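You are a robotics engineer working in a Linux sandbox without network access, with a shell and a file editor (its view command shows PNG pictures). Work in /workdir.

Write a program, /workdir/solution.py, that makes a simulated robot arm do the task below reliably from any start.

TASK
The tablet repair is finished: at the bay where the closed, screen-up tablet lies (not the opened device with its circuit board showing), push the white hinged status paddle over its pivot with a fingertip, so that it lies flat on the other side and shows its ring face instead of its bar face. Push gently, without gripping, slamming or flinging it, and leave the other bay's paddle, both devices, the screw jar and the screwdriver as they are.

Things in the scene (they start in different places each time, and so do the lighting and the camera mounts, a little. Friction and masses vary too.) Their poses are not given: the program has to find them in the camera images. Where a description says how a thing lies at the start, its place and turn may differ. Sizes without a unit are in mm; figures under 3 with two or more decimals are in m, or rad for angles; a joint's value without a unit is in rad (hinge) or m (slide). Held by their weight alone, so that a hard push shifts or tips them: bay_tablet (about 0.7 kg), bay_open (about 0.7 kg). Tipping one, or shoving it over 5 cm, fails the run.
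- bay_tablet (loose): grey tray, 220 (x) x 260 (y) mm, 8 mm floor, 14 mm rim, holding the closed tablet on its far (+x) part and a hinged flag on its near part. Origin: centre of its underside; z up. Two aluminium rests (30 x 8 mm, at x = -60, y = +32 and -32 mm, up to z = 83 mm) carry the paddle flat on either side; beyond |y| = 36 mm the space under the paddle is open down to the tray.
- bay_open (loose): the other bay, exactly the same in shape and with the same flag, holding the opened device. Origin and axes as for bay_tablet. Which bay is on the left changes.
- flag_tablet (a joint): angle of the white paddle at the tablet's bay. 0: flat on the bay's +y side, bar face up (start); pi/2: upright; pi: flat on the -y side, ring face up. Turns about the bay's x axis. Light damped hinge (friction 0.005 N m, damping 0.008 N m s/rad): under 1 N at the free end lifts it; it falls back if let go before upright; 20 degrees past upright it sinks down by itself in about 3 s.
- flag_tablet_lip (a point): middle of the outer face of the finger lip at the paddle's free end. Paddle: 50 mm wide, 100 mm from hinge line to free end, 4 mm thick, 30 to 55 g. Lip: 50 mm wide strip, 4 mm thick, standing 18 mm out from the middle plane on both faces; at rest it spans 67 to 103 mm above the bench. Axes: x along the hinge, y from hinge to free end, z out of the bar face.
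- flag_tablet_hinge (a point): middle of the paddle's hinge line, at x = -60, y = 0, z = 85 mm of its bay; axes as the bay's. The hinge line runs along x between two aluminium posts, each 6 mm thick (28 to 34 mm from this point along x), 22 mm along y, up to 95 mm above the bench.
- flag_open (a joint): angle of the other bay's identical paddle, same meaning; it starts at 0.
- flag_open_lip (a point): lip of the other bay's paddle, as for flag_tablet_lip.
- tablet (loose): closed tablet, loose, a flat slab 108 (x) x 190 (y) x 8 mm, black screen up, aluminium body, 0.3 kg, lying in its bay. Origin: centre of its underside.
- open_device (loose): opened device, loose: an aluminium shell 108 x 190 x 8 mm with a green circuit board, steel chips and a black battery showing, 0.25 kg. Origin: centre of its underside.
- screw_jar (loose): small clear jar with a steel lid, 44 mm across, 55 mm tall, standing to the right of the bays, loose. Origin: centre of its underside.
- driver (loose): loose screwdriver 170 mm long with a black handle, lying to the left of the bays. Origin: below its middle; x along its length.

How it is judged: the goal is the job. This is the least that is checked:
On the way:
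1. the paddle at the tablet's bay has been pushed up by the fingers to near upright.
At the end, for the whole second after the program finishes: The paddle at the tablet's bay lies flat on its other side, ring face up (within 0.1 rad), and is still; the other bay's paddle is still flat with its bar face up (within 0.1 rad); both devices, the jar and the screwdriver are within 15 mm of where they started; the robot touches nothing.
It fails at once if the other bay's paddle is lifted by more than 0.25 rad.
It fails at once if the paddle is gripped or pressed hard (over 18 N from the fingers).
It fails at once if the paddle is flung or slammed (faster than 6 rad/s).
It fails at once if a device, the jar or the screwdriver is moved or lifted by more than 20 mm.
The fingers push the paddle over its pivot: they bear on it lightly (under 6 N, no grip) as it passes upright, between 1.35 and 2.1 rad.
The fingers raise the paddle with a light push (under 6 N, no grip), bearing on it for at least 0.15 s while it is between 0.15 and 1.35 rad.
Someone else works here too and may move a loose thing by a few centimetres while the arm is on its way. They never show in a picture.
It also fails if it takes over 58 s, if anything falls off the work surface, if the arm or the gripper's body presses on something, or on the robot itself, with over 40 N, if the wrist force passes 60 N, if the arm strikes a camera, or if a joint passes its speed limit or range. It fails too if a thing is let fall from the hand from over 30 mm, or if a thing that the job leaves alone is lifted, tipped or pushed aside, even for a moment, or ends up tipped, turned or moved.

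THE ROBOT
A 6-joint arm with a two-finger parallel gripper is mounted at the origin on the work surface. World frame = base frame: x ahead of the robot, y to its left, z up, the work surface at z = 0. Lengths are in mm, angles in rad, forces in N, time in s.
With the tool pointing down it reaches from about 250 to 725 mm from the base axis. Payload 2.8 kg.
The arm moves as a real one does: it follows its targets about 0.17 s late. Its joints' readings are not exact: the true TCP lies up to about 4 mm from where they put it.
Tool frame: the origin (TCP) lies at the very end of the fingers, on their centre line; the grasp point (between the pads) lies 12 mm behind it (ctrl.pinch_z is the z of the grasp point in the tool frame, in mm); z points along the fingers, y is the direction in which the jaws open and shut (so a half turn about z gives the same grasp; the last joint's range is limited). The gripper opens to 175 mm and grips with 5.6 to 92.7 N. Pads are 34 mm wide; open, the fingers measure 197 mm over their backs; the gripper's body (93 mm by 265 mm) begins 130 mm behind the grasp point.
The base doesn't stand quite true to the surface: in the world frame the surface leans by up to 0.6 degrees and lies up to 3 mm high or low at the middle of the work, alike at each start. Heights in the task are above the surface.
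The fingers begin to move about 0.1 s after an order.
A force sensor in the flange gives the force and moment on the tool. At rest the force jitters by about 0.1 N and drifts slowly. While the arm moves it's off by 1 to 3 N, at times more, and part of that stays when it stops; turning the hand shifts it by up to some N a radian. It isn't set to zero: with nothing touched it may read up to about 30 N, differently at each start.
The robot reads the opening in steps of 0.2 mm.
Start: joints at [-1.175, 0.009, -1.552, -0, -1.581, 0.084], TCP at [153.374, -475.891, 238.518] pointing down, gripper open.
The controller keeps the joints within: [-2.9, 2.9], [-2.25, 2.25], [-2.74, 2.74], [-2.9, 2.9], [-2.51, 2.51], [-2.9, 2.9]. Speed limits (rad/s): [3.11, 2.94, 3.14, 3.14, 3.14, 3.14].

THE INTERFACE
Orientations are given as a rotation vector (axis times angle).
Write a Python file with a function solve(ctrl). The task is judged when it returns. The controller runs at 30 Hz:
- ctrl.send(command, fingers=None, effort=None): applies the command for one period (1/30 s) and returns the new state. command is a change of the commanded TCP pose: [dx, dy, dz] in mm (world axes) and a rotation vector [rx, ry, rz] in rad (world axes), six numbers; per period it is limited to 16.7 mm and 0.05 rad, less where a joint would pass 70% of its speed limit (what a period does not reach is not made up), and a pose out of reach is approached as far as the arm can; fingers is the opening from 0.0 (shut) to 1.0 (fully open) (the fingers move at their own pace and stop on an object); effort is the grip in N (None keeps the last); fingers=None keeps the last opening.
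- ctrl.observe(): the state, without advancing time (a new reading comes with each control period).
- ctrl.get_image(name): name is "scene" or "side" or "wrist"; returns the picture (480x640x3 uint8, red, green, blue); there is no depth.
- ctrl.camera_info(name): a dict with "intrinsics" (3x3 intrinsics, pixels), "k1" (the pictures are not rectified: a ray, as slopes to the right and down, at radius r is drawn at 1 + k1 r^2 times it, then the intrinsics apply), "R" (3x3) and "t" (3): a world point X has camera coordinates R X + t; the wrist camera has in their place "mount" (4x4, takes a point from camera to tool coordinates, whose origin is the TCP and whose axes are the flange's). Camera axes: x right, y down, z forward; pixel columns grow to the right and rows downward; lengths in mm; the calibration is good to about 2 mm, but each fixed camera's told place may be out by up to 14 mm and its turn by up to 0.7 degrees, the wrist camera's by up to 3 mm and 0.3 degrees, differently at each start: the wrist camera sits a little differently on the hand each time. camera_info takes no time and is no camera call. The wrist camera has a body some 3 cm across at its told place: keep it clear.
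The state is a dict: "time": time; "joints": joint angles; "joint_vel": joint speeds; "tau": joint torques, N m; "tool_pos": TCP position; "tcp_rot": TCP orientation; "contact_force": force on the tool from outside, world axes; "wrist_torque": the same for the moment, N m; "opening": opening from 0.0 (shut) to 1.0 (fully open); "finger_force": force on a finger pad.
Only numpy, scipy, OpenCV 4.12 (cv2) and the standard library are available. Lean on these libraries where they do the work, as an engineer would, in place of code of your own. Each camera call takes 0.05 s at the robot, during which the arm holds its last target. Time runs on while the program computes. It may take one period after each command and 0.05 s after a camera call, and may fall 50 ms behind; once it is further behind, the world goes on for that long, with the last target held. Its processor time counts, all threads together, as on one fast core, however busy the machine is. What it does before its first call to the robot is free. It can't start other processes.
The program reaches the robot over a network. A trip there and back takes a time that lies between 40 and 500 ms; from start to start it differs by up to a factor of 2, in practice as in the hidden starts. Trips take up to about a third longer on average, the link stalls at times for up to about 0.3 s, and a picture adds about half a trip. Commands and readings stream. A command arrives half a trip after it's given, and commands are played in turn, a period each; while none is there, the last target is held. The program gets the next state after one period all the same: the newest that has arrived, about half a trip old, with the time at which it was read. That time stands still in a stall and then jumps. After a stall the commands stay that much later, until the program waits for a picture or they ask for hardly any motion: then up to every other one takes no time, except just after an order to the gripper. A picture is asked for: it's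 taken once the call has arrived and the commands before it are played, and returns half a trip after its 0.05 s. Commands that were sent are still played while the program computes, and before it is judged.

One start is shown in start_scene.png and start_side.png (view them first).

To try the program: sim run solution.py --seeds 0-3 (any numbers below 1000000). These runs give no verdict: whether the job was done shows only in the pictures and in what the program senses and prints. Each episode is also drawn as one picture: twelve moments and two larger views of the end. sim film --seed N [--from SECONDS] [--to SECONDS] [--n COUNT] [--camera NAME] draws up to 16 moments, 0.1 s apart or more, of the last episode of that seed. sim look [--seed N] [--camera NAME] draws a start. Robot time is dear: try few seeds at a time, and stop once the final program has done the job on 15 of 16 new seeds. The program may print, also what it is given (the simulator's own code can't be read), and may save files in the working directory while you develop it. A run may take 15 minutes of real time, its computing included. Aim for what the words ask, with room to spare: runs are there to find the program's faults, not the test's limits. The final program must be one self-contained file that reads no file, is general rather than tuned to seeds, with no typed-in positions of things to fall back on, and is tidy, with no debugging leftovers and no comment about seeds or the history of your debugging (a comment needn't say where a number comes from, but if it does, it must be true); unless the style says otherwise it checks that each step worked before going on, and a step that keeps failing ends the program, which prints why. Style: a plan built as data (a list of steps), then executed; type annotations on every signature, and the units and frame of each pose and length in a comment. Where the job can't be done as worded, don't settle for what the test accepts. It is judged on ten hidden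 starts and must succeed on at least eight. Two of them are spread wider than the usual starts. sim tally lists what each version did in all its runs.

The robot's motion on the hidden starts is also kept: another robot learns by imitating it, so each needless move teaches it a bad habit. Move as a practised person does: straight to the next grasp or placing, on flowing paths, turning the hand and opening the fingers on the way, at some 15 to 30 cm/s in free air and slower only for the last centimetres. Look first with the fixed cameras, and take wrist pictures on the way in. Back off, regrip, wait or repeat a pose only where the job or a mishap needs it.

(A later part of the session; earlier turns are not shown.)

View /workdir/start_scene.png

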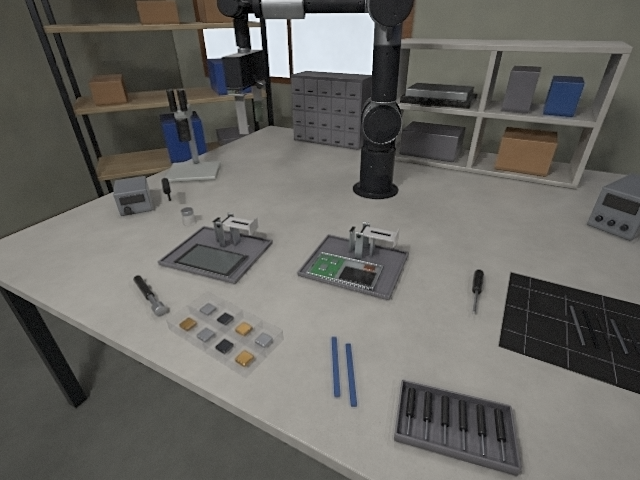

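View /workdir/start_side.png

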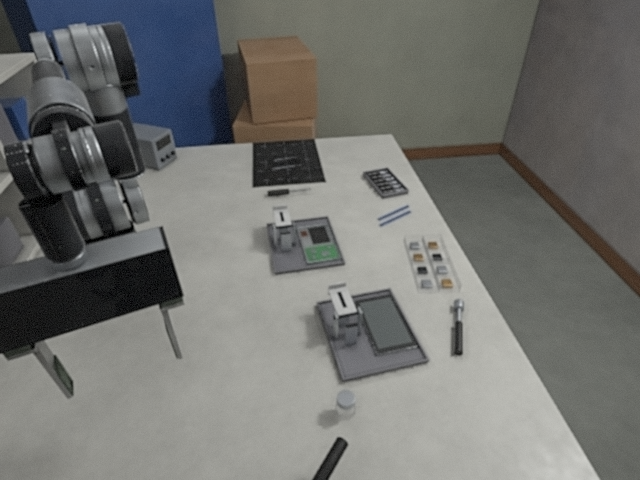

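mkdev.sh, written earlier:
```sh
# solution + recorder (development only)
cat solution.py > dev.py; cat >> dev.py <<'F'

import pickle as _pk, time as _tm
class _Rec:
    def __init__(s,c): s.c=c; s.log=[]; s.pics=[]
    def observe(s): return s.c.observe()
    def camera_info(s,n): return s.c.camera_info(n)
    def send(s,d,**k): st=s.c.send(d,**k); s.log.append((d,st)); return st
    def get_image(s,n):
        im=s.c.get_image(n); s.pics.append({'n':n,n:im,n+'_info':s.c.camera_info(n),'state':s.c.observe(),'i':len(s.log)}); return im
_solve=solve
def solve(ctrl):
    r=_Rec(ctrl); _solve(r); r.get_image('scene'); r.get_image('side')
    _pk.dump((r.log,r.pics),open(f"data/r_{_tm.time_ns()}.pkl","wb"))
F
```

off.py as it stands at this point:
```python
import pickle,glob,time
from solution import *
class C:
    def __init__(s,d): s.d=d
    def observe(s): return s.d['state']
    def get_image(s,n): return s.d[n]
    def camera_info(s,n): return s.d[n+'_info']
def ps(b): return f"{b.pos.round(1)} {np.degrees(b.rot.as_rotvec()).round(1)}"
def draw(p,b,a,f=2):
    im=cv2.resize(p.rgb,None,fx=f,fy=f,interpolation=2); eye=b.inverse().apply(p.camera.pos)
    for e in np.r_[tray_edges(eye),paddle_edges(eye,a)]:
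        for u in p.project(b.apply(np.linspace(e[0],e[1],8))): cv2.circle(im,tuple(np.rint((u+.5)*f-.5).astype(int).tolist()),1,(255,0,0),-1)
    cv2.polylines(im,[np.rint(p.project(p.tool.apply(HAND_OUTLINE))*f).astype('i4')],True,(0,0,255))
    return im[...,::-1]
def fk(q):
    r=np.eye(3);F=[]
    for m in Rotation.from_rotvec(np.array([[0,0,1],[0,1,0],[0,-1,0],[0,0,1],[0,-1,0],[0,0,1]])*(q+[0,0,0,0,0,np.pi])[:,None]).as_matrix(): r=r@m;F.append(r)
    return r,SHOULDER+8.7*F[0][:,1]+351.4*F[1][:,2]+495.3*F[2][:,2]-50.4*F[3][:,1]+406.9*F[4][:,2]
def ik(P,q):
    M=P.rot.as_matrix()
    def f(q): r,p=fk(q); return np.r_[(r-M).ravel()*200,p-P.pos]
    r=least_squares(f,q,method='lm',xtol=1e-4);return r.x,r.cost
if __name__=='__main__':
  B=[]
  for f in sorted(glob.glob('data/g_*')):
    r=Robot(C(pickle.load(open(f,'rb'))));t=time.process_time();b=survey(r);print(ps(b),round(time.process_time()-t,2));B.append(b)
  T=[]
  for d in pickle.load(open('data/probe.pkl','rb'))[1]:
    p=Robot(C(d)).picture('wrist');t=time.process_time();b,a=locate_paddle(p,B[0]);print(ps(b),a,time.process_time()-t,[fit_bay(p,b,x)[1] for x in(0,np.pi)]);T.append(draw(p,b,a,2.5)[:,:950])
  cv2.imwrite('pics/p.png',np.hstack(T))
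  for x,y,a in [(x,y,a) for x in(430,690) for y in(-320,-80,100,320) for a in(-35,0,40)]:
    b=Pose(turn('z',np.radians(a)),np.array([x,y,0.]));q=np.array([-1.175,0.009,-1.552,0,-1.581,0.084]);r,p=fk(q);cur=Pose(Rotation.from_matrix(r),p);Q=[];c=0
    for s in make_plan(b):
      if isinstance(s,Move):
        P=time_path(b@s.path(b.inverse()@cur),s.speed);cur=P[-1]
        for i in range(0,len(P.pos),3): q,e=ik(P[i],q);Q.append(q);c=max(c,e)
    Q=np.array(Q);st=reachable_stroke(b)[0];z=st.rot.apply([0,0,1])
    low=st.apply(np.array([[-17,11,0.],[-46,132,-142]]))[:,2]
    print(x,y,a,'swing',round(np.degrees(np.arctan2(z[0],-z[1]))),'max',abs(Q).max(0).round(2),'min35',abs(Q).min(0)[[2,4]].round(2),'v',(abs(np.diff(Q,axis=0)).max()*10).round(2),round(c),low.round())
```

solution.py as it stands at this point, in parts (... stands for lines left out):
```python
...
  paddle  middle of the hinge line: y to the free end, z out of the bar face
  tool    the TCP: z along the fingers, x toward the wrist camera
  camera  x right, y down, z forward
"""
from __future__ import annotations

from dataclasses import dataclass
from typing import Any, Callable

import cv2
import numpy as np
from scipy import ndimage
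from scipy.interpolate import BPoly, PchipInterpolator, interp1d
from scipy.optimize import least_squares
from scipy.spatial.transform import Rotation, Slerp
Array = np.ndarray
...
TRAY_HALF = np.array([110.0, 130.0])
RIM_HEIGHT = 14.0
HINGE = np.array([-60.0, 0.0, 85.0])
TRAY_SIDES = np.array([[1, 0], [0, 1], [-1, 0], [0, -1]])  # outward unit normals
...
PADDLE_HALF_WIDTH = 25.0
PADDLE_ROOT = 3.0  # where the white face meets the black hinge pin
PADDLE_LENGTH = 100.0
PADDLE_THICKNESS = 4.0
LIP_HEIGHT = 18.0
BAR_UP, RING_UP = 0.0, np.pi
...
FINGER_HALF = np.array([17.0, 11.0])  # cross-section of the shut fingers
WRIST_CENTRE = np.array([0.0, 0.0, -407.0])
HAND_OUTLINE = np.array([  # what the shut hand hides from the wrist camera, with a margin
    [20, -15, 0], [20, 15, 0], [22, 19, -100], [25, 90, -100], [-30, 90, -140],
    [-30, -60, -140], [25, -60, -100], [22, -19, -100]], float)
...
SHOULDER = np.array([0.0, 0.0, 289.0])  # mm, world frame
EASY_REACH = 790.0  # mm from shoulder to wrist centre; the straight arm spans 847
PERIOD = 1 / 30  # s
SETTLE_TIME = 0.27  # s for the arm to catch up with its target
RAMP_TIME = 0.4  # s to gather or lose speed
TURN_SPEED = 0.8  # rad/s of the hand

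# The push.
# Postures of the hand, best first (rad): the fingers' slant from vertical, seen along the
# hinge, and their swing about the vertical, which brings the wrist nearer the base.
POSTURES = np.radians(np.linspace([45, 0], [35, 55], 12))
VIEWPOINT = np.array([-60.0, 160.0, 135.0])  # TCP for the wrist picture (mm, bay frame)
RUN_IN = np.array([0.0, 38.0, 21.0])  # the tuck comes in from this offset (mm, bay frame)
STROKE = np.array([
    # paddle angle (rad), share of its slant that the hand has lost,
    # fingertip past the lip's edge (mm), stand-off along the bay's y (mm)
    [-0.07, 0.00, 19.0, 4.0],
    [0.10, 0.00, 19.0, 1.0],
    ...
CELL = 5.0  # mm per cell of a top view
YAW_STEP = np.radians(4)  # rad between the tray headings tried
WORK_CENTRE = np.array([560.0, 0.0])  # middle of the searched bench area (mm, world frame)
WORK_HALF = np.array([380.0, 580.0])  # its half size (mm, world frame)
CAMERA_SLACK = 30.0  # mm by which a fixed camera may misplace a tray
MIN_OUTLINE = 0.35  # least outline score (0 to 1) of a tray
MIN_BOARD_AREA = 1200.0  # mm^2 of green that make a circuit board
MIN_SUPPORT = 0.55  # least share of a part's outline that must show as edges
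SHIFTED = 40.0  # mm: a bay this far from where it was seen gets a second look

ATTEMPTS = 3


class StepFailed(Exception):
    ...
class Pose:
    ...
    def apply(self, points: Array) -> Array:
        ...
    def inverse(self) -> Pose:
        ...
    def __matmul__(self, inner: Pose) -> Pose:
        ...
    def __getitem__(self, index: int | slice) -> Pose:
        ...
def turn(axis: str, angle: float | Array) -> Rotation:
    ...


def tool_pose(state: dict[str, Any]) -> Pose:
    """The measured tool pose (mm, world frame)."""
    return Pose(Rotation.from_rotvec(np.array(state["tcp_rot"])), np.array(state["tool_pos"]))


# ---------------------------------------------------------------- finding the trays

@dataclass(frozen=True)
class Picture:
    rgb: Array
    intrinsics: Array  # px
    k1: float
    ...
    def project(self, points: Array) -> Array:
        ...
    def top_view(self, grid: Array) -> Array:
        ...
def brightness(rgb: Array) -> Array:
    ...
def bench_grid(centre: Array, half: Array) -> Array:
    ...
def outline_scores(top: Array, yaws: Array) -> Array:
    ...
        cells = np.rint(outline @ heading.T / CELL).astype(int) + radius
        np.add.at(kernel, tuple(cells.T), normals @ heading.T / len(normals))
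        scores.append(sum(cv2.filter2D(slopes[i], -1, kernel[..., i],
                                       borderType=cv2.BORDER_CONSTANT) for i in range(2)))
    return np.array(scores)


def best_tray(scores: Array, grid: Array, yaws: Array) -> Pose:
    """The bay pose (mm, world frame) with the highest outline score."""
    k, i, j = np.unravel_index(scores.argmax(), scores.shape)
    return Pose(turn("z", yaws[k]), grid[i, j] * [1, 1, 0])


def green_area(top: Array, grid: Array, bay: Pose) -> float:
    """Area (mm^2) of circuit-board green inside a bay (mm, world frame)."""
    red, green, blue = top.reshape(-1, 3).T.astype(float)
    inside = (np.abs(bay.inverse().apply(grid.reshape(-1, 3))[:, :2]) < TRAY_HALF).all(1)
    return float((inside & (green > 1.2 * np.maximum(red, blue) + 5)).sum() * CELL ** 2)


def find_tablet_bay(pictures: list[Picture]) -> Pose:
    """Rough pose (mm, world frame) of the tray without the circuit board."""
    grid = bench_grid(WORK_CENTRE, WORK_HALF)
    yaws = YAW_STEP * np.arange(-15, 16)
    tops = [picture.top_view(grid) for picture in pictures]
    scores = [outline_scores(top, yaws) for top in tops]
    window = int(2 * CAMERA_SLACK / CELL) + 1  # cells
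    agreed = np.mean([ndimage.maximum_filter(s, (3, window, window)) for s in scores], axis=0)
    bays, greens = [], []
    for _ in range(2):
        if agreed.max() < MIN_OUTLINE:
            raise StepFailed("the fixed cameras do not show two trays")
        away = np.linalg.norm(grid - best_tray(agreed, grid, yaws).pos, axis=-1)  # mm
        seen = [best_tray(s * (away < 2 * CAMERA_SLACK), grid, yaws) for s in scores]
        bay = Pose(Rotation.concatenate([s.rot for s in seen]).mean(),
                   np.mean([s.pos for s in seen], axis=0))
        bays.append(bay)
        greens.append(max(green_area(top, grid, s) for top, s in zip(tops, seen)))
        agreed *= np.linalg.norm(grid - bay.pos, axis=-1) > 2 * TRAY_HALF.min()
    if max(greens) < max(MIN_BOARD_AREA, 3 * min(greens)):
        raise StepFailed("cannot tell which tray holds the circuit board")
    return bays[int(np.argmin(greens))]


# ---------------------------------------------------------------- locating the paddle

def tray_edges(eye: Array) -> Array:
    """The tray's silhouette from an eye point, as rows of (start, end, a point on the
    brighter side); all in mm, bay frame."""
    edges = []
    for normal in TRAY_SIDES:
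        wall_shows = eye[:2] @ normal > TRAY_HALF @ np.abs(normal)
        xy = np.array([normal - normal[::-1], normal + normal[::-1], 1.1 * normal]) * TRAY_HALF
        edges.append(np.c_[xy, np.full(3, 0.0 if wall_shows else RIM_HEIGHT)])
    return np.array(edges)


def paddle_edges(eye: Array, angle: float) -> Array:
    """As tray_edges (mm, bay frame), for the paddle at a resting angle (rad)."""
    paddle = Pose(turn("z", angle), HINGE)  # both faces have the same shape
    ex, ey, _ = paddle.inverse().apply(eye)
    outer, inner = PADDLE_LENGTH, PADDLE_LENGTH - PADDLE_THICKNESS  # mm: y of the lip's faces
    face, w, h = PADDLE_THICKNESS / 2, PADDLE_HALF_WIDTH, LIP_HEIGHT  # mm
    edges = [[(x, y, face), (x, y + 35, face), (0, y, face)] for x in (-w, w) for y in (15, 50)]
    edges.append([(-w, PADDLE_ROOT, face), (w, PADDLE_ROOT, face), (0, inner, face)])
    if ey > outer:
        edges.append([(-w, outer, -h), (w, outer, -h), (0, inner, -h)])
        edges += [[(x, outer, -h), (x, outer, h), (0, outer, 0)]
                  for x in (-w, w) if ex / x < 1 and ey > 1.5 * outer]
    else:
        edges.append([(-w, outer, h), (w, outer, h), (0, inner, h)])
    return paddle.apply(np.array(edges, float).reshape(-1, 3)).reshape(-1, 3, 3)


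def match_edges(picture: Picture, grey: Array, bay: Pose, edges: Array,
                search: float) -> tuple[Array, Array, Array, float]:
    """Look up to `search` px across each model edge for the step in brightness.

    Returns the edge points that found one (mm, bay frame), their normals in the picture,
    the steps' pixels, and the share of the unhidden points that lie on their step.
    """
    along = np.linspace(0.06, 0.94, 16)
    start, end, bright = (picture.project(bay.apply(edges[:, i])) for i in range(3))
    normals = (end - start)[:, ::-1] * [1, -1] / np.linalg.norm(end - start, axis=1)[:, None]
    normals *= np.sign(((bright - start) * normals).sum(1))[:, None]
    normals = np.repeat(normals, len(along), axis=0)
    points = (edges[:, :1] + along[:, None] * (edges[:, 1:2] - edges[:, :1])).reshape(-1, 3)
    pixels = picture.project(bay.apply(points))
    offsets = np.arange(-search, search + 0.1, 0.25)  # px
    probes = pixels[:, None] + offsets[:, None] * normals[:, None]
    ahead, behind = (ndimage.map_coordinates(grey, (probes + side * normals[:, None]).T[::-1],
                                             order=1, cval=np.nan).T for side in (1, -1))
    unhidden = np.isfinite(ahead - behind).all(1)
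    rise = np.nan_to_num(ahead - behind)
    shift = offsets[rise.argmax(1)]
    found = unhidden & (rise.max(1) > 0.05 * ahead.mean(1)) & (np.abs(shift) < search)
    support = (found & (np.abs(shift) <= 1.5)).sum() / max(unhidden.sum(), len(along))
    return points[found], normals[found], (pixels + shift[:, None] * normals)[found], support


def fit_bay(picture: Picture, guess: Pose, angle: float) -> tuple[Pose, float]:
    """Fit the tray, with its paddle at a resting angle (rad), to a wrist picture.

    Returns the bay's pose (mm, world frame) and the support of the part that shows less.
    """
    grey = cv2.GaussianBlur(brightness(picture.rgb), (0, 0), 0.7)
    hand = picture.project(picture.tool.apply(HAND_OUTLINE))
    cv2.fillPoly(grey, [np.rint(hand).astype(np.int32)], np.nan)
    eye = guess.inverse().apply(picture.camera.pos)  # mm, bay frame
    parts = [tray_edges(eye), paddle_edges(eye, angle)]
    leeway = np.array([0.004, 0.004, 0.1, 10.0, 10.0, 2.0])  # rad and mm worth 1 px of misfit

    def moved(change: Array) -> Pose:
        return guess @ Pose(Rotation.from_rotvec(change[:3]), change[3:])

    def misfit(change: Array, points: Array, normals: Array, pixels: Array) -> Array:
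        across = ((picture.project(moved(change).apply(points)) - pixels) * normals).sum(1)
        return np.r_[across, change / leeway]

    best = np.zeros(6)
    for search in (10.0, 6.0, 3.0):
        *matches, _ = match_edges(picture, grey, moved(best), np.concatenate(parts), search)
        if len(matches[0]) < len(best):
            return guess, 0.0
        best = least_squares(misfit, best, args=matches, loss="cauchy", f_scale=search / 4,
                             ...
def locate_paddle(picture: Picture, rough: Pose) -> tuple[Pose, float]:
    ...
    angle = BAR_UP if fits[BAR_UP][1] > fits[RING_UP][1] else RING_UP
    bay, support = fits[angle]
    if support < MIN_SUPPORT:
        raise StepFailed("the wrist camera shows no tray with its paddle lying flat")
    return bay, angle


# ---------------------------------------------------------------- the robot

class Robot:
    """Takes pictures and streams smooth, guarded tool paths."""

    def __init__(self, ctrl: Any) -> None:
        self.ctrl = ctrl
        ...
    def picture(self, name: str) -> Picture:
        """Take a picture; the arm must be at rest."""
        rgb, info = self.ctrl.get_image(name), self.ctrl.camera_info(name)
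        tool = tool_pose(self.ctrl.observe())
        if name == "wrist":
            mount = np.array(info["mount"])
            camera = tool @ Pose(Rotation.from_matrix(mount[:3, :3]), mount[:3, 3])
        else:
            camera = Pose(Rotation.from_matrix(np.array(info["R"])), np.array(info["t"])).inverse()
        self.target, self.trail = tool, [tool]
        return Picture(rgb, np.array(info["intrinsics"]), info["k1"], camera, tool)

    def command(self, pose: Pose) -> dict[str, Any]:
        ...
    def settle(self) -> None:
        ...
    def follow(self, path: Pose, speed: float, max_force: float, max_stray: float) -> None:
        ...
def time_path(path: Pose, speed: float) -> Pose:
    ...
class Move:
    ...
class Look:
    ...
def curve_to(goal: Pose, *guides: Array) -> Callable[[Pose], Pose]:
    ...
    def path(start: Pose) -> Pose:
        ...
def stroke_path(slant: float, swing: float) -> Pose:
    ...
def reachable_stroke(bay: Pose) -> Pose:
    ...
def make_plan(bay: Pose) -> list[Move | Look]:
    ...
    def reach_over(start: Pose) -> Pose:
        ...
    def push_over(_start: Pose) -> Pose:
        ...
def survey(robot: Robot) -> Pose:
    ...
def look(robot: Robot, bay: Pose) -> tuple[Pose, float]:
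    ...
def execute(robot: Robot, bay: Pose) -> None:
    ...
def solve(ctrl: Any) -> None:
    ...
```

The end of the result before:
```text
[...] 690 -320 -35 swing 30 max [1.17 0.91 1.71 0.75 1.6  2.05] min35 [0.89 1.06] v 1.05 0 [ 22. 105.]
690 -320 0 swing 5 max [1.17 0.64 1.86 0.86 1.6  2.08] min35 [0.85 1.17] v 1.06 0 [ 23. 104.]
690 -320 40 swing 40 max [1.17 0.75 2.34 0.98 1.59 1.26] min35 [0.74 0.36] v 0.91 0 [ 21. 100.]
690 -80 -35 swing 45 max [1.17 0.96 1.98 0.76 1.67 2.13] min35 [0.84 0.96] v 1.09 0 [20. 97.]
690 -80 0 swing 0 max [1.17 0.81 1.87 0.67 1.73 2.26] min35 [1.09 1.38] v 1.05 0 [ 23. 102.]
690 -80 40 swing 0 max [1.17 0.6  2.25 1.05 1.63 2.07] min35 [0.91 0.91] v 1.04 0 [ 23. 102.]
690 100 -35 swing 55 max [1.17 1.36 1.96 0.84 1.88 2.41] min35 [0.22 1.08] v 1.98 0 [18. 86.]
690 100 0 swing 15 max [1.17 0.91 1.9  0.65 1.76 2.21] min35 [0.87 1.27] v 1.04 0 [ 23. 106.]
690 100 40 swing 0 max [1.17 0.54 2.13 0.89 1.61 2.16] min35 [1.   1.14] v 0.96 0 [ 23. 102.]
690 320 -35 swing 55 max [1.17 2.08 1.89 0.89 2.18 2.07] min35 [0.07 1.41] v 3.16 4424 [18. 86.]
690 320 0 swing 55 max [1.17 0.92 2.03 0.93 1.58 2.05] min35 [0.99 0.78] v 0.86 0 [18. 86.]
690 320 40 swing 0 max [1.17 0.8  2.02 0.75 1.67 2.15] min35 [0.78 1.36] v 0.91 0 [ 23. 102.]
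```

```bash
cd /workdir; sh mkdev.sh; sim run dev.py --seeds 0-1
cat > ana.py <<'E'
from off import *
import sys
T=[]
for f in sorted(glob.glob('data/r_*'))[-int(sys.argv[1]):]:
    log,pics=pickle.load(open(f,'rb'));P=[Robot(C(d)).picture(d['n']) for d in pics]
    b=find_tablet_bay(P[:2]);z=reachable_stroke(b)[0].rot.apply([0,0,1]);print('rough',ps(b),'swing',round(np.degrees(np.arctan2(z[0],-z[1]))));row=[];I=[]
    for p,d in zip(P,pics):
        if d['n']!='wrist':continue
        try:b,a=locate_paddle(p,b)
        except StepFailed as e: print(e);a=0
        print('  t',round(d['state']['time'],1),ps(b),round(a,1),[round(float(fit_bay(p,b,x)[1]),2) for x in(0,np.pi)],'qv',abs(d['state']['joint_vel']).max().round(3));row.append(draw(p,b,a,1)[:400]);I.append(d['i'])
    F=np.array([s['contact_force'] for _,s in log[I[0]:]]);print('  dF max',np.linalg.norm(F-F[0],axis=1).max().round(1))
    u=P[-2].project(b.pos[None])[0];c=cv2.getRectSubPix(P[-2].rgb,(160,134),(float(u[0]),float(u[1])-20))
    T.append(np.hstack([row[0],row[-1],cv2.resize(c,(480,400),interpolation=2)[...,::-1]]))
for i in range(0,len(T),4): cv2.imwrite(f'pics/a{i//4}.png',np.vstack(T[i:i+4]))
E
python3 ana.py 2
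```

View /workdir/pics/a0.png

```text
seed 0: ran (13.44 s, 0.47 s of it while the program computed)
  peaks (forces smoothed over 0.04 s; joint_speed as a share of its limit): {'wrist_N': 2.28, 'joint_speed': 0.34}
  printed:
    Done: the paddle at the tablet's bay lies ring face up.
seed 1: ran (11.72 s, 0.43 s of it while the program computed)
  peaks (forces smoothed over 0.04 s; joint_speed as a share of its limit): {'wrist_N': 2.51, 'joint_speed': 0.43}
  printed:
    Done: the paddle at the tablet's bay lies ring face up.
seed 0 drawn, picture: /workdir/pics/film_15_0.png
seed 1 drawn, picture: /workdir/pics/film_15_1.png
2 run
rough [532.5 -90.    0. ] [ 0.  0. 24.] swing 0
  t 4.0 [527.9 -83.    2. ] [-0.2 -0.7 25. ] 0.0 [1.0, 0.08] qv 0.017
  t 9.6 [ 537.8 -105.     5.6] [ 0.1 -0.6 25.1] 3.1 [0.19, 0.72] qv 0.002
  dF max 4.2
rough [520. 230.   0.] [ 0.  0. -8.] swing 25
  t 5.5 [544.9 240.2   2.3] [ 0.2 -0.6 -7.9] 0.0 [0.81, 0.2] qv 0.017
  t 11.2 [541.2 242.6   5.9] [ 0.7  1.4 -7.5] 3.1 [0.0, 0.88] qv 0.003
  dF max 4.8
```

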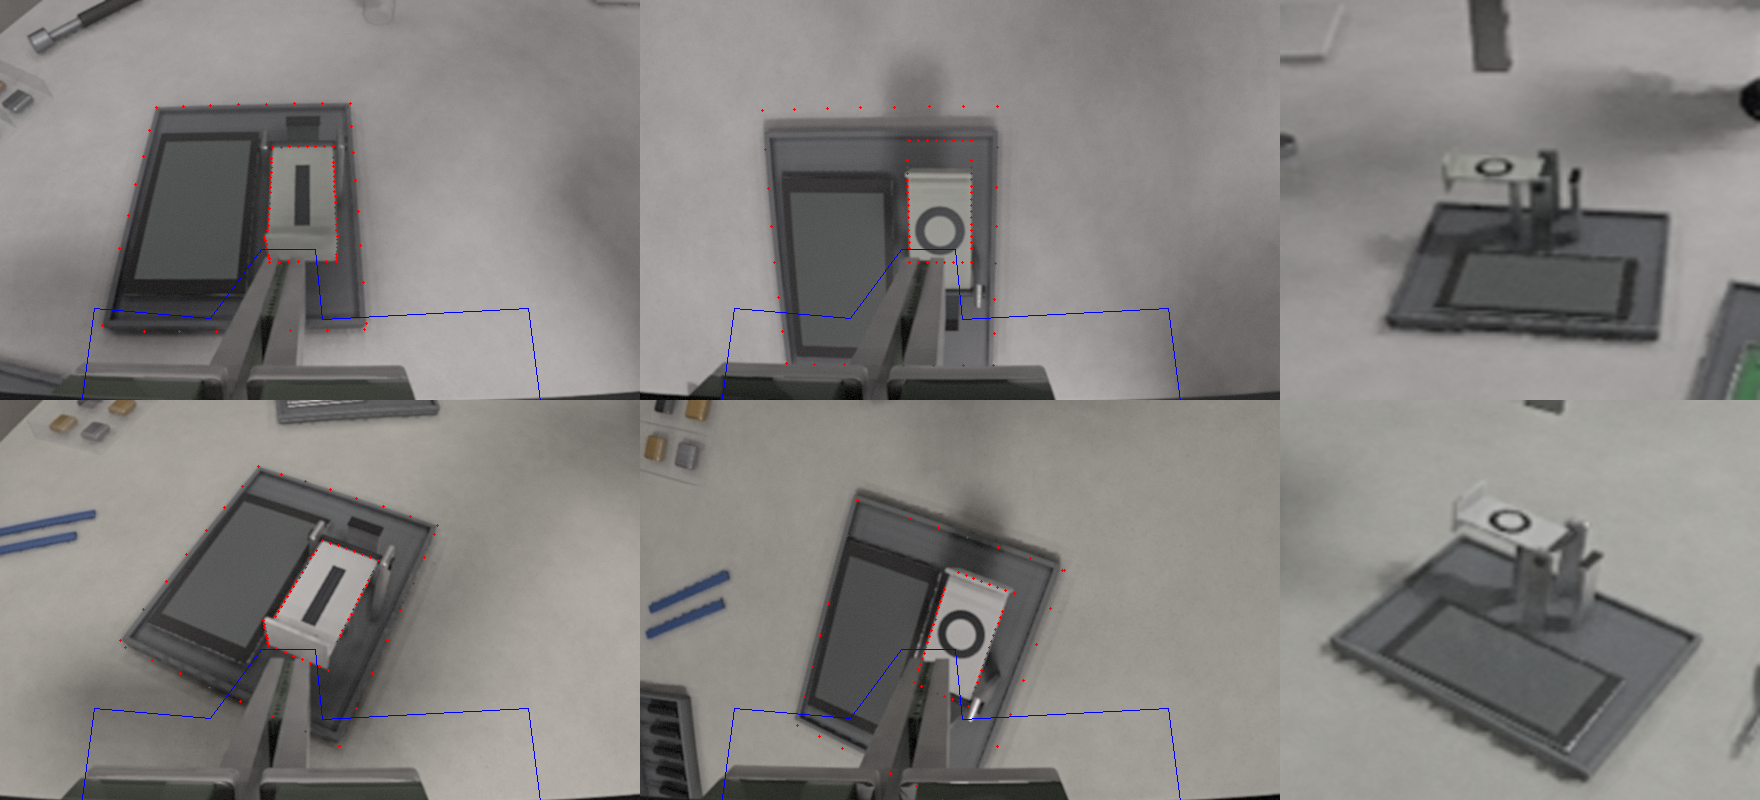

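```bash
cd /workdir; python3 - <<'E'
s=open('solution.py').read()
def rep(a,b):
    global s
    assert a in s,a
    s=s.replace(a,b)
def between(a,b,new):
    global s
    i=s.index(a);j=s.index(b,i);s=s[:i]+new+s[j:]
between("# ---------------------------------------------------------------- finding the trays","def best_tray",'''# ---------------------------------------------------------------- pictures and edge models

@dataclass(frozen=True)
class Picture:
    rgb: Array
    intrinsics: Array  # px
    k1: float
    camera: Pose  # mm, world frame
    tool: Pose | None  # mm, world frame; only for the wrist camera

    def project(self, points: Array) -> Array:
        """Pixels (column, row) of points (mm, world frame)."""
        rays = self.camera.inverse().apply(points)
        slopes = rays[:, :2] / rays[:, 2:]
        slopes *= 1 + self.k1 * np.minimum((slopes ** 2).sum(1, keepdims=True), 1.5)
        return slopes @ self.intrinsics[:2, :2].T + self.intrinsics[:2, 2]

    @cached_property
    def grey(self) -> Array:
        """Grey levels, kept away from zero for steady ratios; NaN where the hand hides the view."""
        grey = cv2.cvtColor(self.rgb, cv2.COLOR_RGB2GRAY).astype(np.float32) + 10
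        grey = cv2.GaussianBlur(grey, (0, 0), 0.7)
        if self.tool is not None:
            hand = self.project(self.tool.apply(HAND_OUTLINE))
            cv2.fillPoly(grey, [np.rint(hand).astype(np.int32)], np.nan)
        return grey

    def top_view(self, image: Array, grid: Array) -> Array:
        """This picture's rgb or grey at a level grid of points (mm, world frame); NaN if unseen."""
        pixels = self.project(grid.reshape(-1, 3)).reshape(*grid.shape[:2], 2)
        return cv2.remap(image.astype(np.float32), pixels.astype(np.float32), None,
                         cv2.INTER_LINEAR, borderValue=[np.nan] * 3)


def tray_edges(eye: Array) -> Array:
    """The tray's silhouette from an eye point, as rows of (start, end, a point on the
    brighter side); all in mm, bay frame."""
    edges = []
    for normal in TRAY_SIDES:
        wall_shows = eye[:2] @ normal > TRAY_HALF @ np.abs(normal)
        xy = np.array([normal - normal[::-1], normal + normal[::-1], 1.1 * normal]) * TRAY_HALF
        edges.append(np.c_[xy, np.full(3, 0.0 if wall_shows else RIM_HEIGHT)])
    return np.array(edges)


def paddle_edges(eye: Array, angle: float) -> tuple[Array, Array]:
    """The paddle's long sides and its ends at a resting angle (rad), each as for tray_edges
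    (mm, bay frame)."""
    paddle = Pose(turn("z", angle), HINGE)  # mm, bay frame; both faces have the same shape
    eye_x, eye_y, _ = paddle.inverse().apply(eye)  # from here on mm, paddle frame
    half, face, middle = PADDLE_HALF_WIDTH, PADDLE_THICKNESS / 2, PADDLE_LENGTH / 2
    sides = []
    for x in (-half, half):
        z = -face if eye_x / x > 1 else face
        sides += [[(x, middle, z), (x, y, z), (0, middle, z)] for y in (middle - 35, middle + 35)]
    lip = -LIP_HEIGHT if eye_y > PADDLE_LENGTH else LIP_HEIGHT
    ends = [[(-half, y, z), (half, y, z), (0, middle, z)]
            for y, z in ((PADDLE_ROOT, face), (PADDLE_LENGTH, lip))]
    return np.array([paddle.apply(e) for e in sides]), np.array([paddle.apply(e) for e in ends])


def edge_points(edges: Array, count: int) -> Array:
    """`count` points along each edge, in the edges' own units and frame."""
    share = np.linspace(0.05, 0.95, count)[:, None]
    return (edges[:, :1] + share * (edges[:, 1:2] - edges[:, :1])).reshape(-1, edges.shape[-1])


def edge_normals(edges: Array, count: int) -> Array:
    """For 2-D edges, the unit normal toward the brighter side at each of their points."""
    start, end, bright = edges.transpose(1, 0, 2)
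    normals = (end - start)[:, ::-1] * [1, -1] / np.linalg.norm(end - start, axis=1)[:, None]
    return np.repeat(normals * np.sign(((bright - start) * normals).sum(1))[:, None], count, 0)


# ---------------------------------------------------------------- finding the trays

def level_grid(centre: Array, half: Array, height: float) -> Array:
    """Points over a level rectangle (mm, world frame)."""
    xs, ys = (np.arange(c - h, c + h, CELL) for c, h in zip(centre, half))
    return np.stack(np.broadcast_arrays(xs[:, None], ys, height), axis=-1)


def outline_scores(picture: Picture, grid: Array, yaws: Array, edges: Array) -> Array:
    """How well (up to 1) level edges (mm, bay frame) fit a picture, by the bay's heading (rad)
    and the grid point (mm, world frame) over its origin."""
    top = np.log(picture.top_view(picture.grey, grid))
    slopes = np.nan_to_num([ndimage.gaussian_filter(top, 1.0, order=order, truncate=2.0)
                            for order in ((1, 0), (0, 1))])
    slopes /= np.hypot(*slopes) + 0.03
    points, normals = edge_points(edges[..., :2], 60), edge_normals(edges[..., :2], 60)
    radius = int(np.linalg.norm(points, axis=1).max() / CELL) + 1  # cells
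    scores = []
    for heading in turn("z", yaws).as_matrix()[:, :2, :2]:
        kernel = np.zeros((2 * radius + 1, 2 * radius + 1, 2), np.float32)
        cells = np.rint(points @ heading.T / CELL).astype(int) + radius
        np.add.at(kernel, tuple(cells.T), normals @ heading.T / len(normals))
        scores.append(sum(cv2.filter2D(slopes[i], -1, kernel[..., i],
                                       borderType=cv2.BORDER_CONSTANT) for i in range(2)))
    return np.array(scores)


''')
rep("def green_area(top: Array, grid","def green_area(picture: Picture, grid")
rep("top.reshape(-1, 3).T.astype(float)","picture.top_view(picture.rgb, grid).reshape(-1, 3).T")
rep("bench_grid(WORK_CENTRE, WORK_HALF)","level_grid(WORK_CENTRE, WORK_HALF, RIM_HEIGHT / 2)")
between("    tops = [picture","    window =","    outline = tray_edges(HINGE)  # mm, bay frame; seen from over the tray\n    scores = [outline_scores(picture, grid, yaws, outline) for picture in pictures]\n")
rep("green_area(top, grid, s) for top, s in zip(tops, seen)","green_area(p, grid, s) for p, s in zip(pictures, seen)")
between("# ---------------------------------------------------------------- locating the paddle","# ---------------------------------------------------------------- the robot",'''# ---------------------------------------------------------------- locating the paddle

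def match_edges(picture: Picture, bay: Pose, edges: Array,
                search: float) -> tuple[Array, Array, Array, float]:
    """Look up to `search` px across the edges (mm, bay frame) of a bay (mm, world frame)
    for the step in brightness.

    Returns the edge points that found one (mm, bay frame), their normals in the picture,
    the steps' pixels, and the support: the share of unhidden points that lie on their step.
    """
    count = 16
    points = edge_points(edges, count)
    pixels = picture.project(bay.apply(points))
    normals = edge_normals(np.array([picture.project(bay.apply(e)) for e in edges]), count)
    offsets = np.arange(-search, search + 0.1, 0.25)  # px
    probes = pixels[:, None] + offsets[:, None] * normals[:, None]
    ahead, behind = (
        ndimage.map_coordinates(picture.grey, (probes + side * normals[:, None]).T[::-1],
                                order=1, cval=np.nan).T for side in (1, -1))
    unhidden = np.isfinite(ahead - behind).all(1)
    rise = np.nan_to_num(ahead - behind)
    shift = offsets[rise.argmax(1)]  # px
    found = unhidden & (rise.max(1) > 0.05 * ahead.mean(1)) & (np.abs(shift) < search)
    support = (found & (np.abs(shift) <= 1.5)).sum() / max(unhidden.sum(), count)
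    return points[found], normals[found], (pixels + shift[:, None] * normals)[found], support


def fit_bay(picture: Picture, guess: Pose, angle: float) -> tuple[Pose, float]:
    """Refine a bay's pose (mm, world frame) in a wrist picture, with its paddle at a resting
    angle (rad). Also returns the support of the paddle's sides or ends, whichever is less."""
    eye = guess.inverse().apply(picture.camera.pos)  # mm, bay frame
    parts = paddle_edges(eye, angle)
    paddle, whole = np.concatenate(parts), np.concatenate([*parts, tray_edges(eye)])
    leeway = np.array([0.015, 0.015, 1.0, 100.0, 100.0, 5.0])  # rad and mm worth 1 px of misfit

    def moved(change: Array) -> Pose:
        return guess @ Pose(Rotation.from_rotvec(change[:3]), change[3:])

    def misfit(change: Array, points: Array, normals: Array, pixels: Array) -> Array:
        across = ((picture.project(moved(change).apply(points)) - pixels) * normals).sum(1)
        return np.r_[across, np.tile(change / leeway, 16)]  # the guess counts as one edge

    best = np.zeros(6)
    # The paddle goes first: shadows beside the tray would mislead a wide search.
    for edges, search in ((paddle, 9.0), (whole, 4.0), (whole, 2.5)):
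        *matches, _ = match_edges(picture, moved(best), edges, search)
        if len(matches[0]) < len(best):
            return guess, 0.0
        best = least_squares(misfit, best, args=matches, loss="cauchy", f_scale=search / 4,
                             x_scale="jac", max_nfev=10).x
    return moved(best), min(match_edges(picture, moved(best), part, 3.0)[3] for part in parts)


def locate_paddle(picture: Picture, rough: Pose) -> tuple[Pose, float]:
    """From a wrist picture and a bay's rough pose, its exact pose (both mm, world frame)
    and the angle (rad) at which its paddle rests."""
    tray_grid, paddle_grid = (level_grid(rough.pos[:2], TRAY_HALF + 130.0, height)
                              for height in (RIM_HEIGHT / 2, HINGE[2]))
    yaws = rough.rot.as_rotvec()[2] + YAW_STEP / 2 * np.arange(-12, 13)
    eye = rough.inverse().apply(picture.camera.pos)  # mm, bay frame
    tray_scores = outline_scores(picture, tray_grid, yaws, tray_edges(eye))
    fits = {}
    for angle in (BAR_UP, RING_UP):
        rays = np.concatenate(paddle_edges(eye, angle)) - eye  # mm, bay frame
        levelled = eye + rays * (HINGE[2] - eye[2]) / rays[..., 2:]  # mm, bay frame
        scores = tray_scores + outline_scores(picture, paddle_grid, yaws, levelled)
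        fits[angle] = fit_bay(picture, best_tray(scores, tray_grid, yaws), angle)
    angle = BAR_UP if fits[BAR_UP][1] > fits[RING_UP][1] else RING_UP
    bay, support = fits[angle]
    if support < MIN_SUPPORT:
        raise StepFailed("the wrist camera shows no paddle lying flat")
    return bay, angle


''')
rep("from typing","from functools import cached_property\nfrom typing")
rep('''info["k1"], camera, tool)''','''info["k1"], camera,
                       tool if name == "wrist" else None)''')
rep("least share of a part's outline","least share of the paddle's outline")
rep("[-60.0, 160.0, 135.0]","[-60.0, 170.0, 130.0]")
open('solution.py','w').write(s)
E
sed -i 's/paddle_edges(eye,a)\]/np.concatenate(paddle_edges(eye,a))]/' off.py
python3 - <<'E'
s=open('/workdir/ana.py').read()
s=s.replace("T=[]\n","T=[]\nimport solution as S\nSUP=[];_f=S.fit_bay\ndef ff(*a): r=_f(*a);SUP.append(round(float(r[1]),2));return r\nS.fit_bay=ff\n",1)
s=s.replace("[round(float(fit_bay(p,b,x)[1]),2) for x in(0,np.pi)]","SUP[-2:],'hinge',b.apply(HINGE).round(1)")
open('/workdir/ana.py','w').write(s)
E
python3 ana.py 2; timeout 25 python3 -u off.py | head -14; sim film --seed 1 --from 4.6 --to 9.6 --n 16 --camera scene
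```

View /workdir/pics/a0.png

```text
rough [532.5 -90.    0. ] [ 0.  0. 24.] swing 0
  t 4.0 [527.7 -82.7   2.2] [-0.1 -0.6 25.1] 0.0 [1.0, 0.31] hinge [ 472.5 -108.1   86.7] qv 0.017
  t 9.6 [ 570.6 -175.9    6.2] [ 0.1 -0.4 25.1] 0.0 [0.89, 0.84] hinge [ 515.7 -201.6   90.7] qv 0.002
  dF max 4.2
rough [520. 230.   0.] [ 0.  0. -8.] swing 30
  t 5.5 [5.456e+02 2.382e+02 3.000e-01] [ 0.  -0.7 -8.1] 0.0 [1.0, 0.47] hinge [485.3 246.6  84.6] qv 0.017
  t 11.2 [ 5.315e+02  1.376e+02 -3.000e-01] [-0.   0.  -7.7] 0.0 [1.0, 0.17] hinge [472.1 145.7  84.7] qv 0.003
  dF max 4.8
[520. 230.   0.] [ 0.  0. -8.] 0.34
[532.5 -90.    0. ] [ 0.  0. 24.] 0.32
[ 645. -225.    0.] [  0.   0. -16.] 0.33
[640. 165.   0.] [  0.   0. -16.] 0.32
[580. 290.   0.] [ 0.  0. -6.] 0.32
[ 445. -220.    0.] [  0.   0. -14.] 0.31
[545. 175.   0.] [0. 0. 2.] 0.31
[ 620.  -162.5    0. ] [ 0.  0. -8.] 0.32
[547.5 125.    0. ] [ 0.  0. -4.] 0.31
[ 655. -170.    0.] [ 0.  0. 24.] 0.32
[595.  282.5   0. ] [0. 0. 2.] 0.32
[572.5 120.    0. ] [  0.   0. -14.] 0.31
[545.9 237.8  -0.7] [-0.1 -0.7 -8. ] 0.0 0.19900031000000062 [np.float64(1.0), np.float64(0.03125)]
[546.1 236.5  -1. ] [-0.  -0.9 -8. ] 0.0 0.19846871300000046 [np.float64(1.0), np.float64(0.015625)]
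picture: /workdir/pics/part_0_1.png
Traceback (most recent call last):
  File "/workdir/off.py", line 39, in <module>
    print(x,y,a,'swing',round(np.degrees(np.arctan2(z[0],-z[1]))),'max',abs(Q).max(0).round(2),'min35',abs(Q).min(0)[[2,4]].round(2),'v',(abs(np.diff(Q,axis=0)).max()*10).round(2),round(c),low.round())
    ~~~~~^^^^^^^^^^^^^^^^^^^^^^^^^^^^^^^^^^^^^^^^^^^^^^^^^^^^^^^^^^^^^^^^^^^^^^^^^^^^^^^^^^^^^^^^^^^^^^^^^^^^^^^^^^^^^^^^^^^^^^^^^^^^^^^^^^^^^^^^^^^^^^^^^^^^^^^^^^^^^^^^^^^^^^^^^^^^^^^^^^^^^^^^^^^^^^^^
BrokenPipeError: [Errno 32] Broken pipe
```

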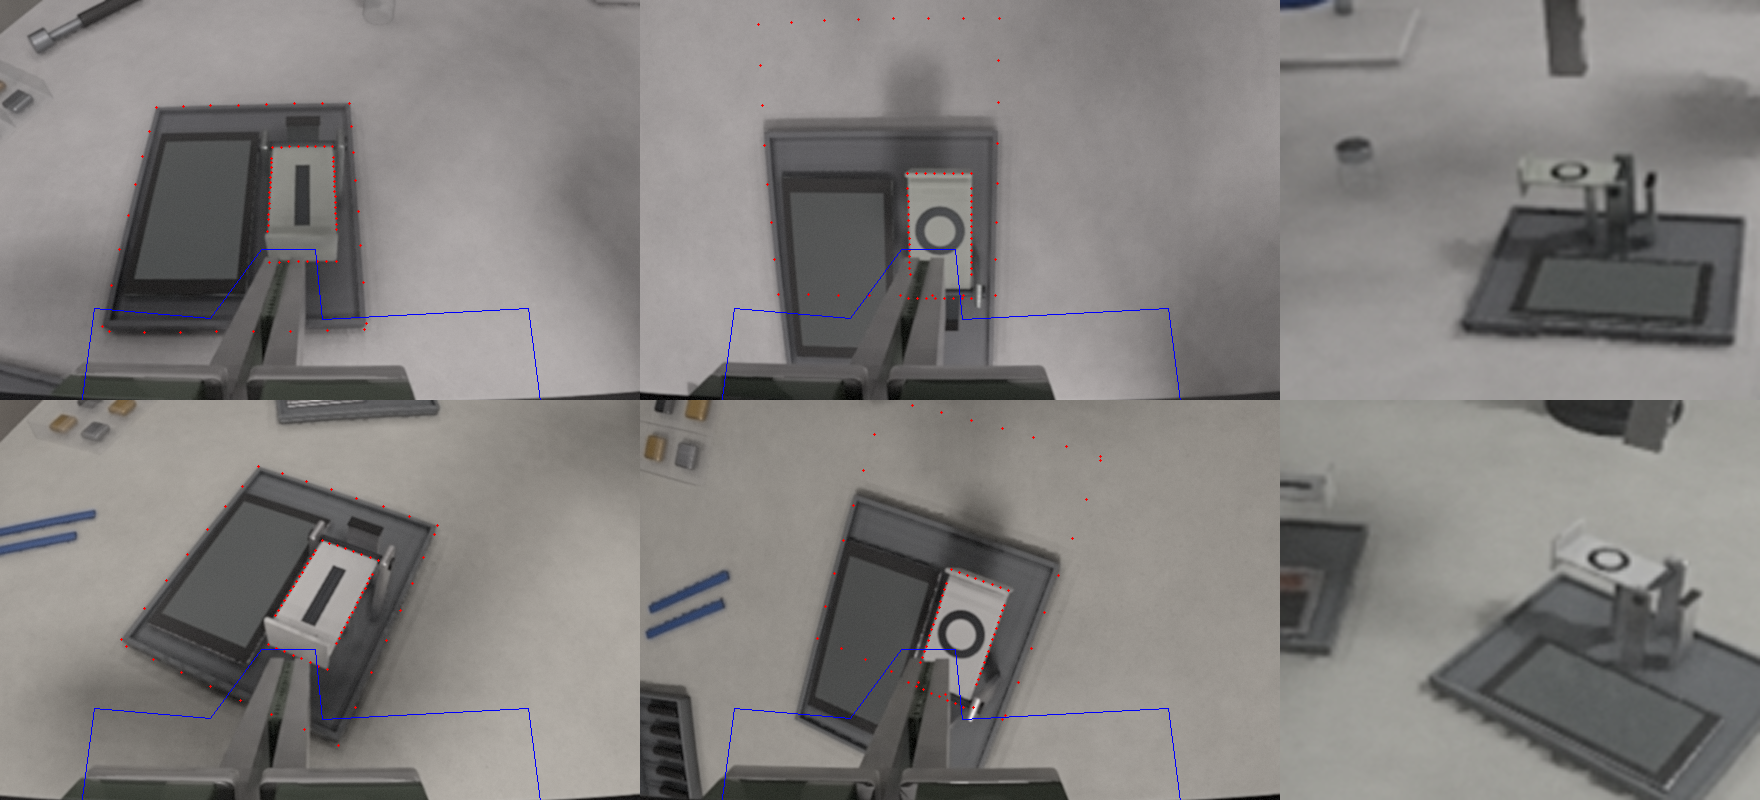

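View /workdir/pics/part_0_1.png

View /workdir/pics/film_15_0.png

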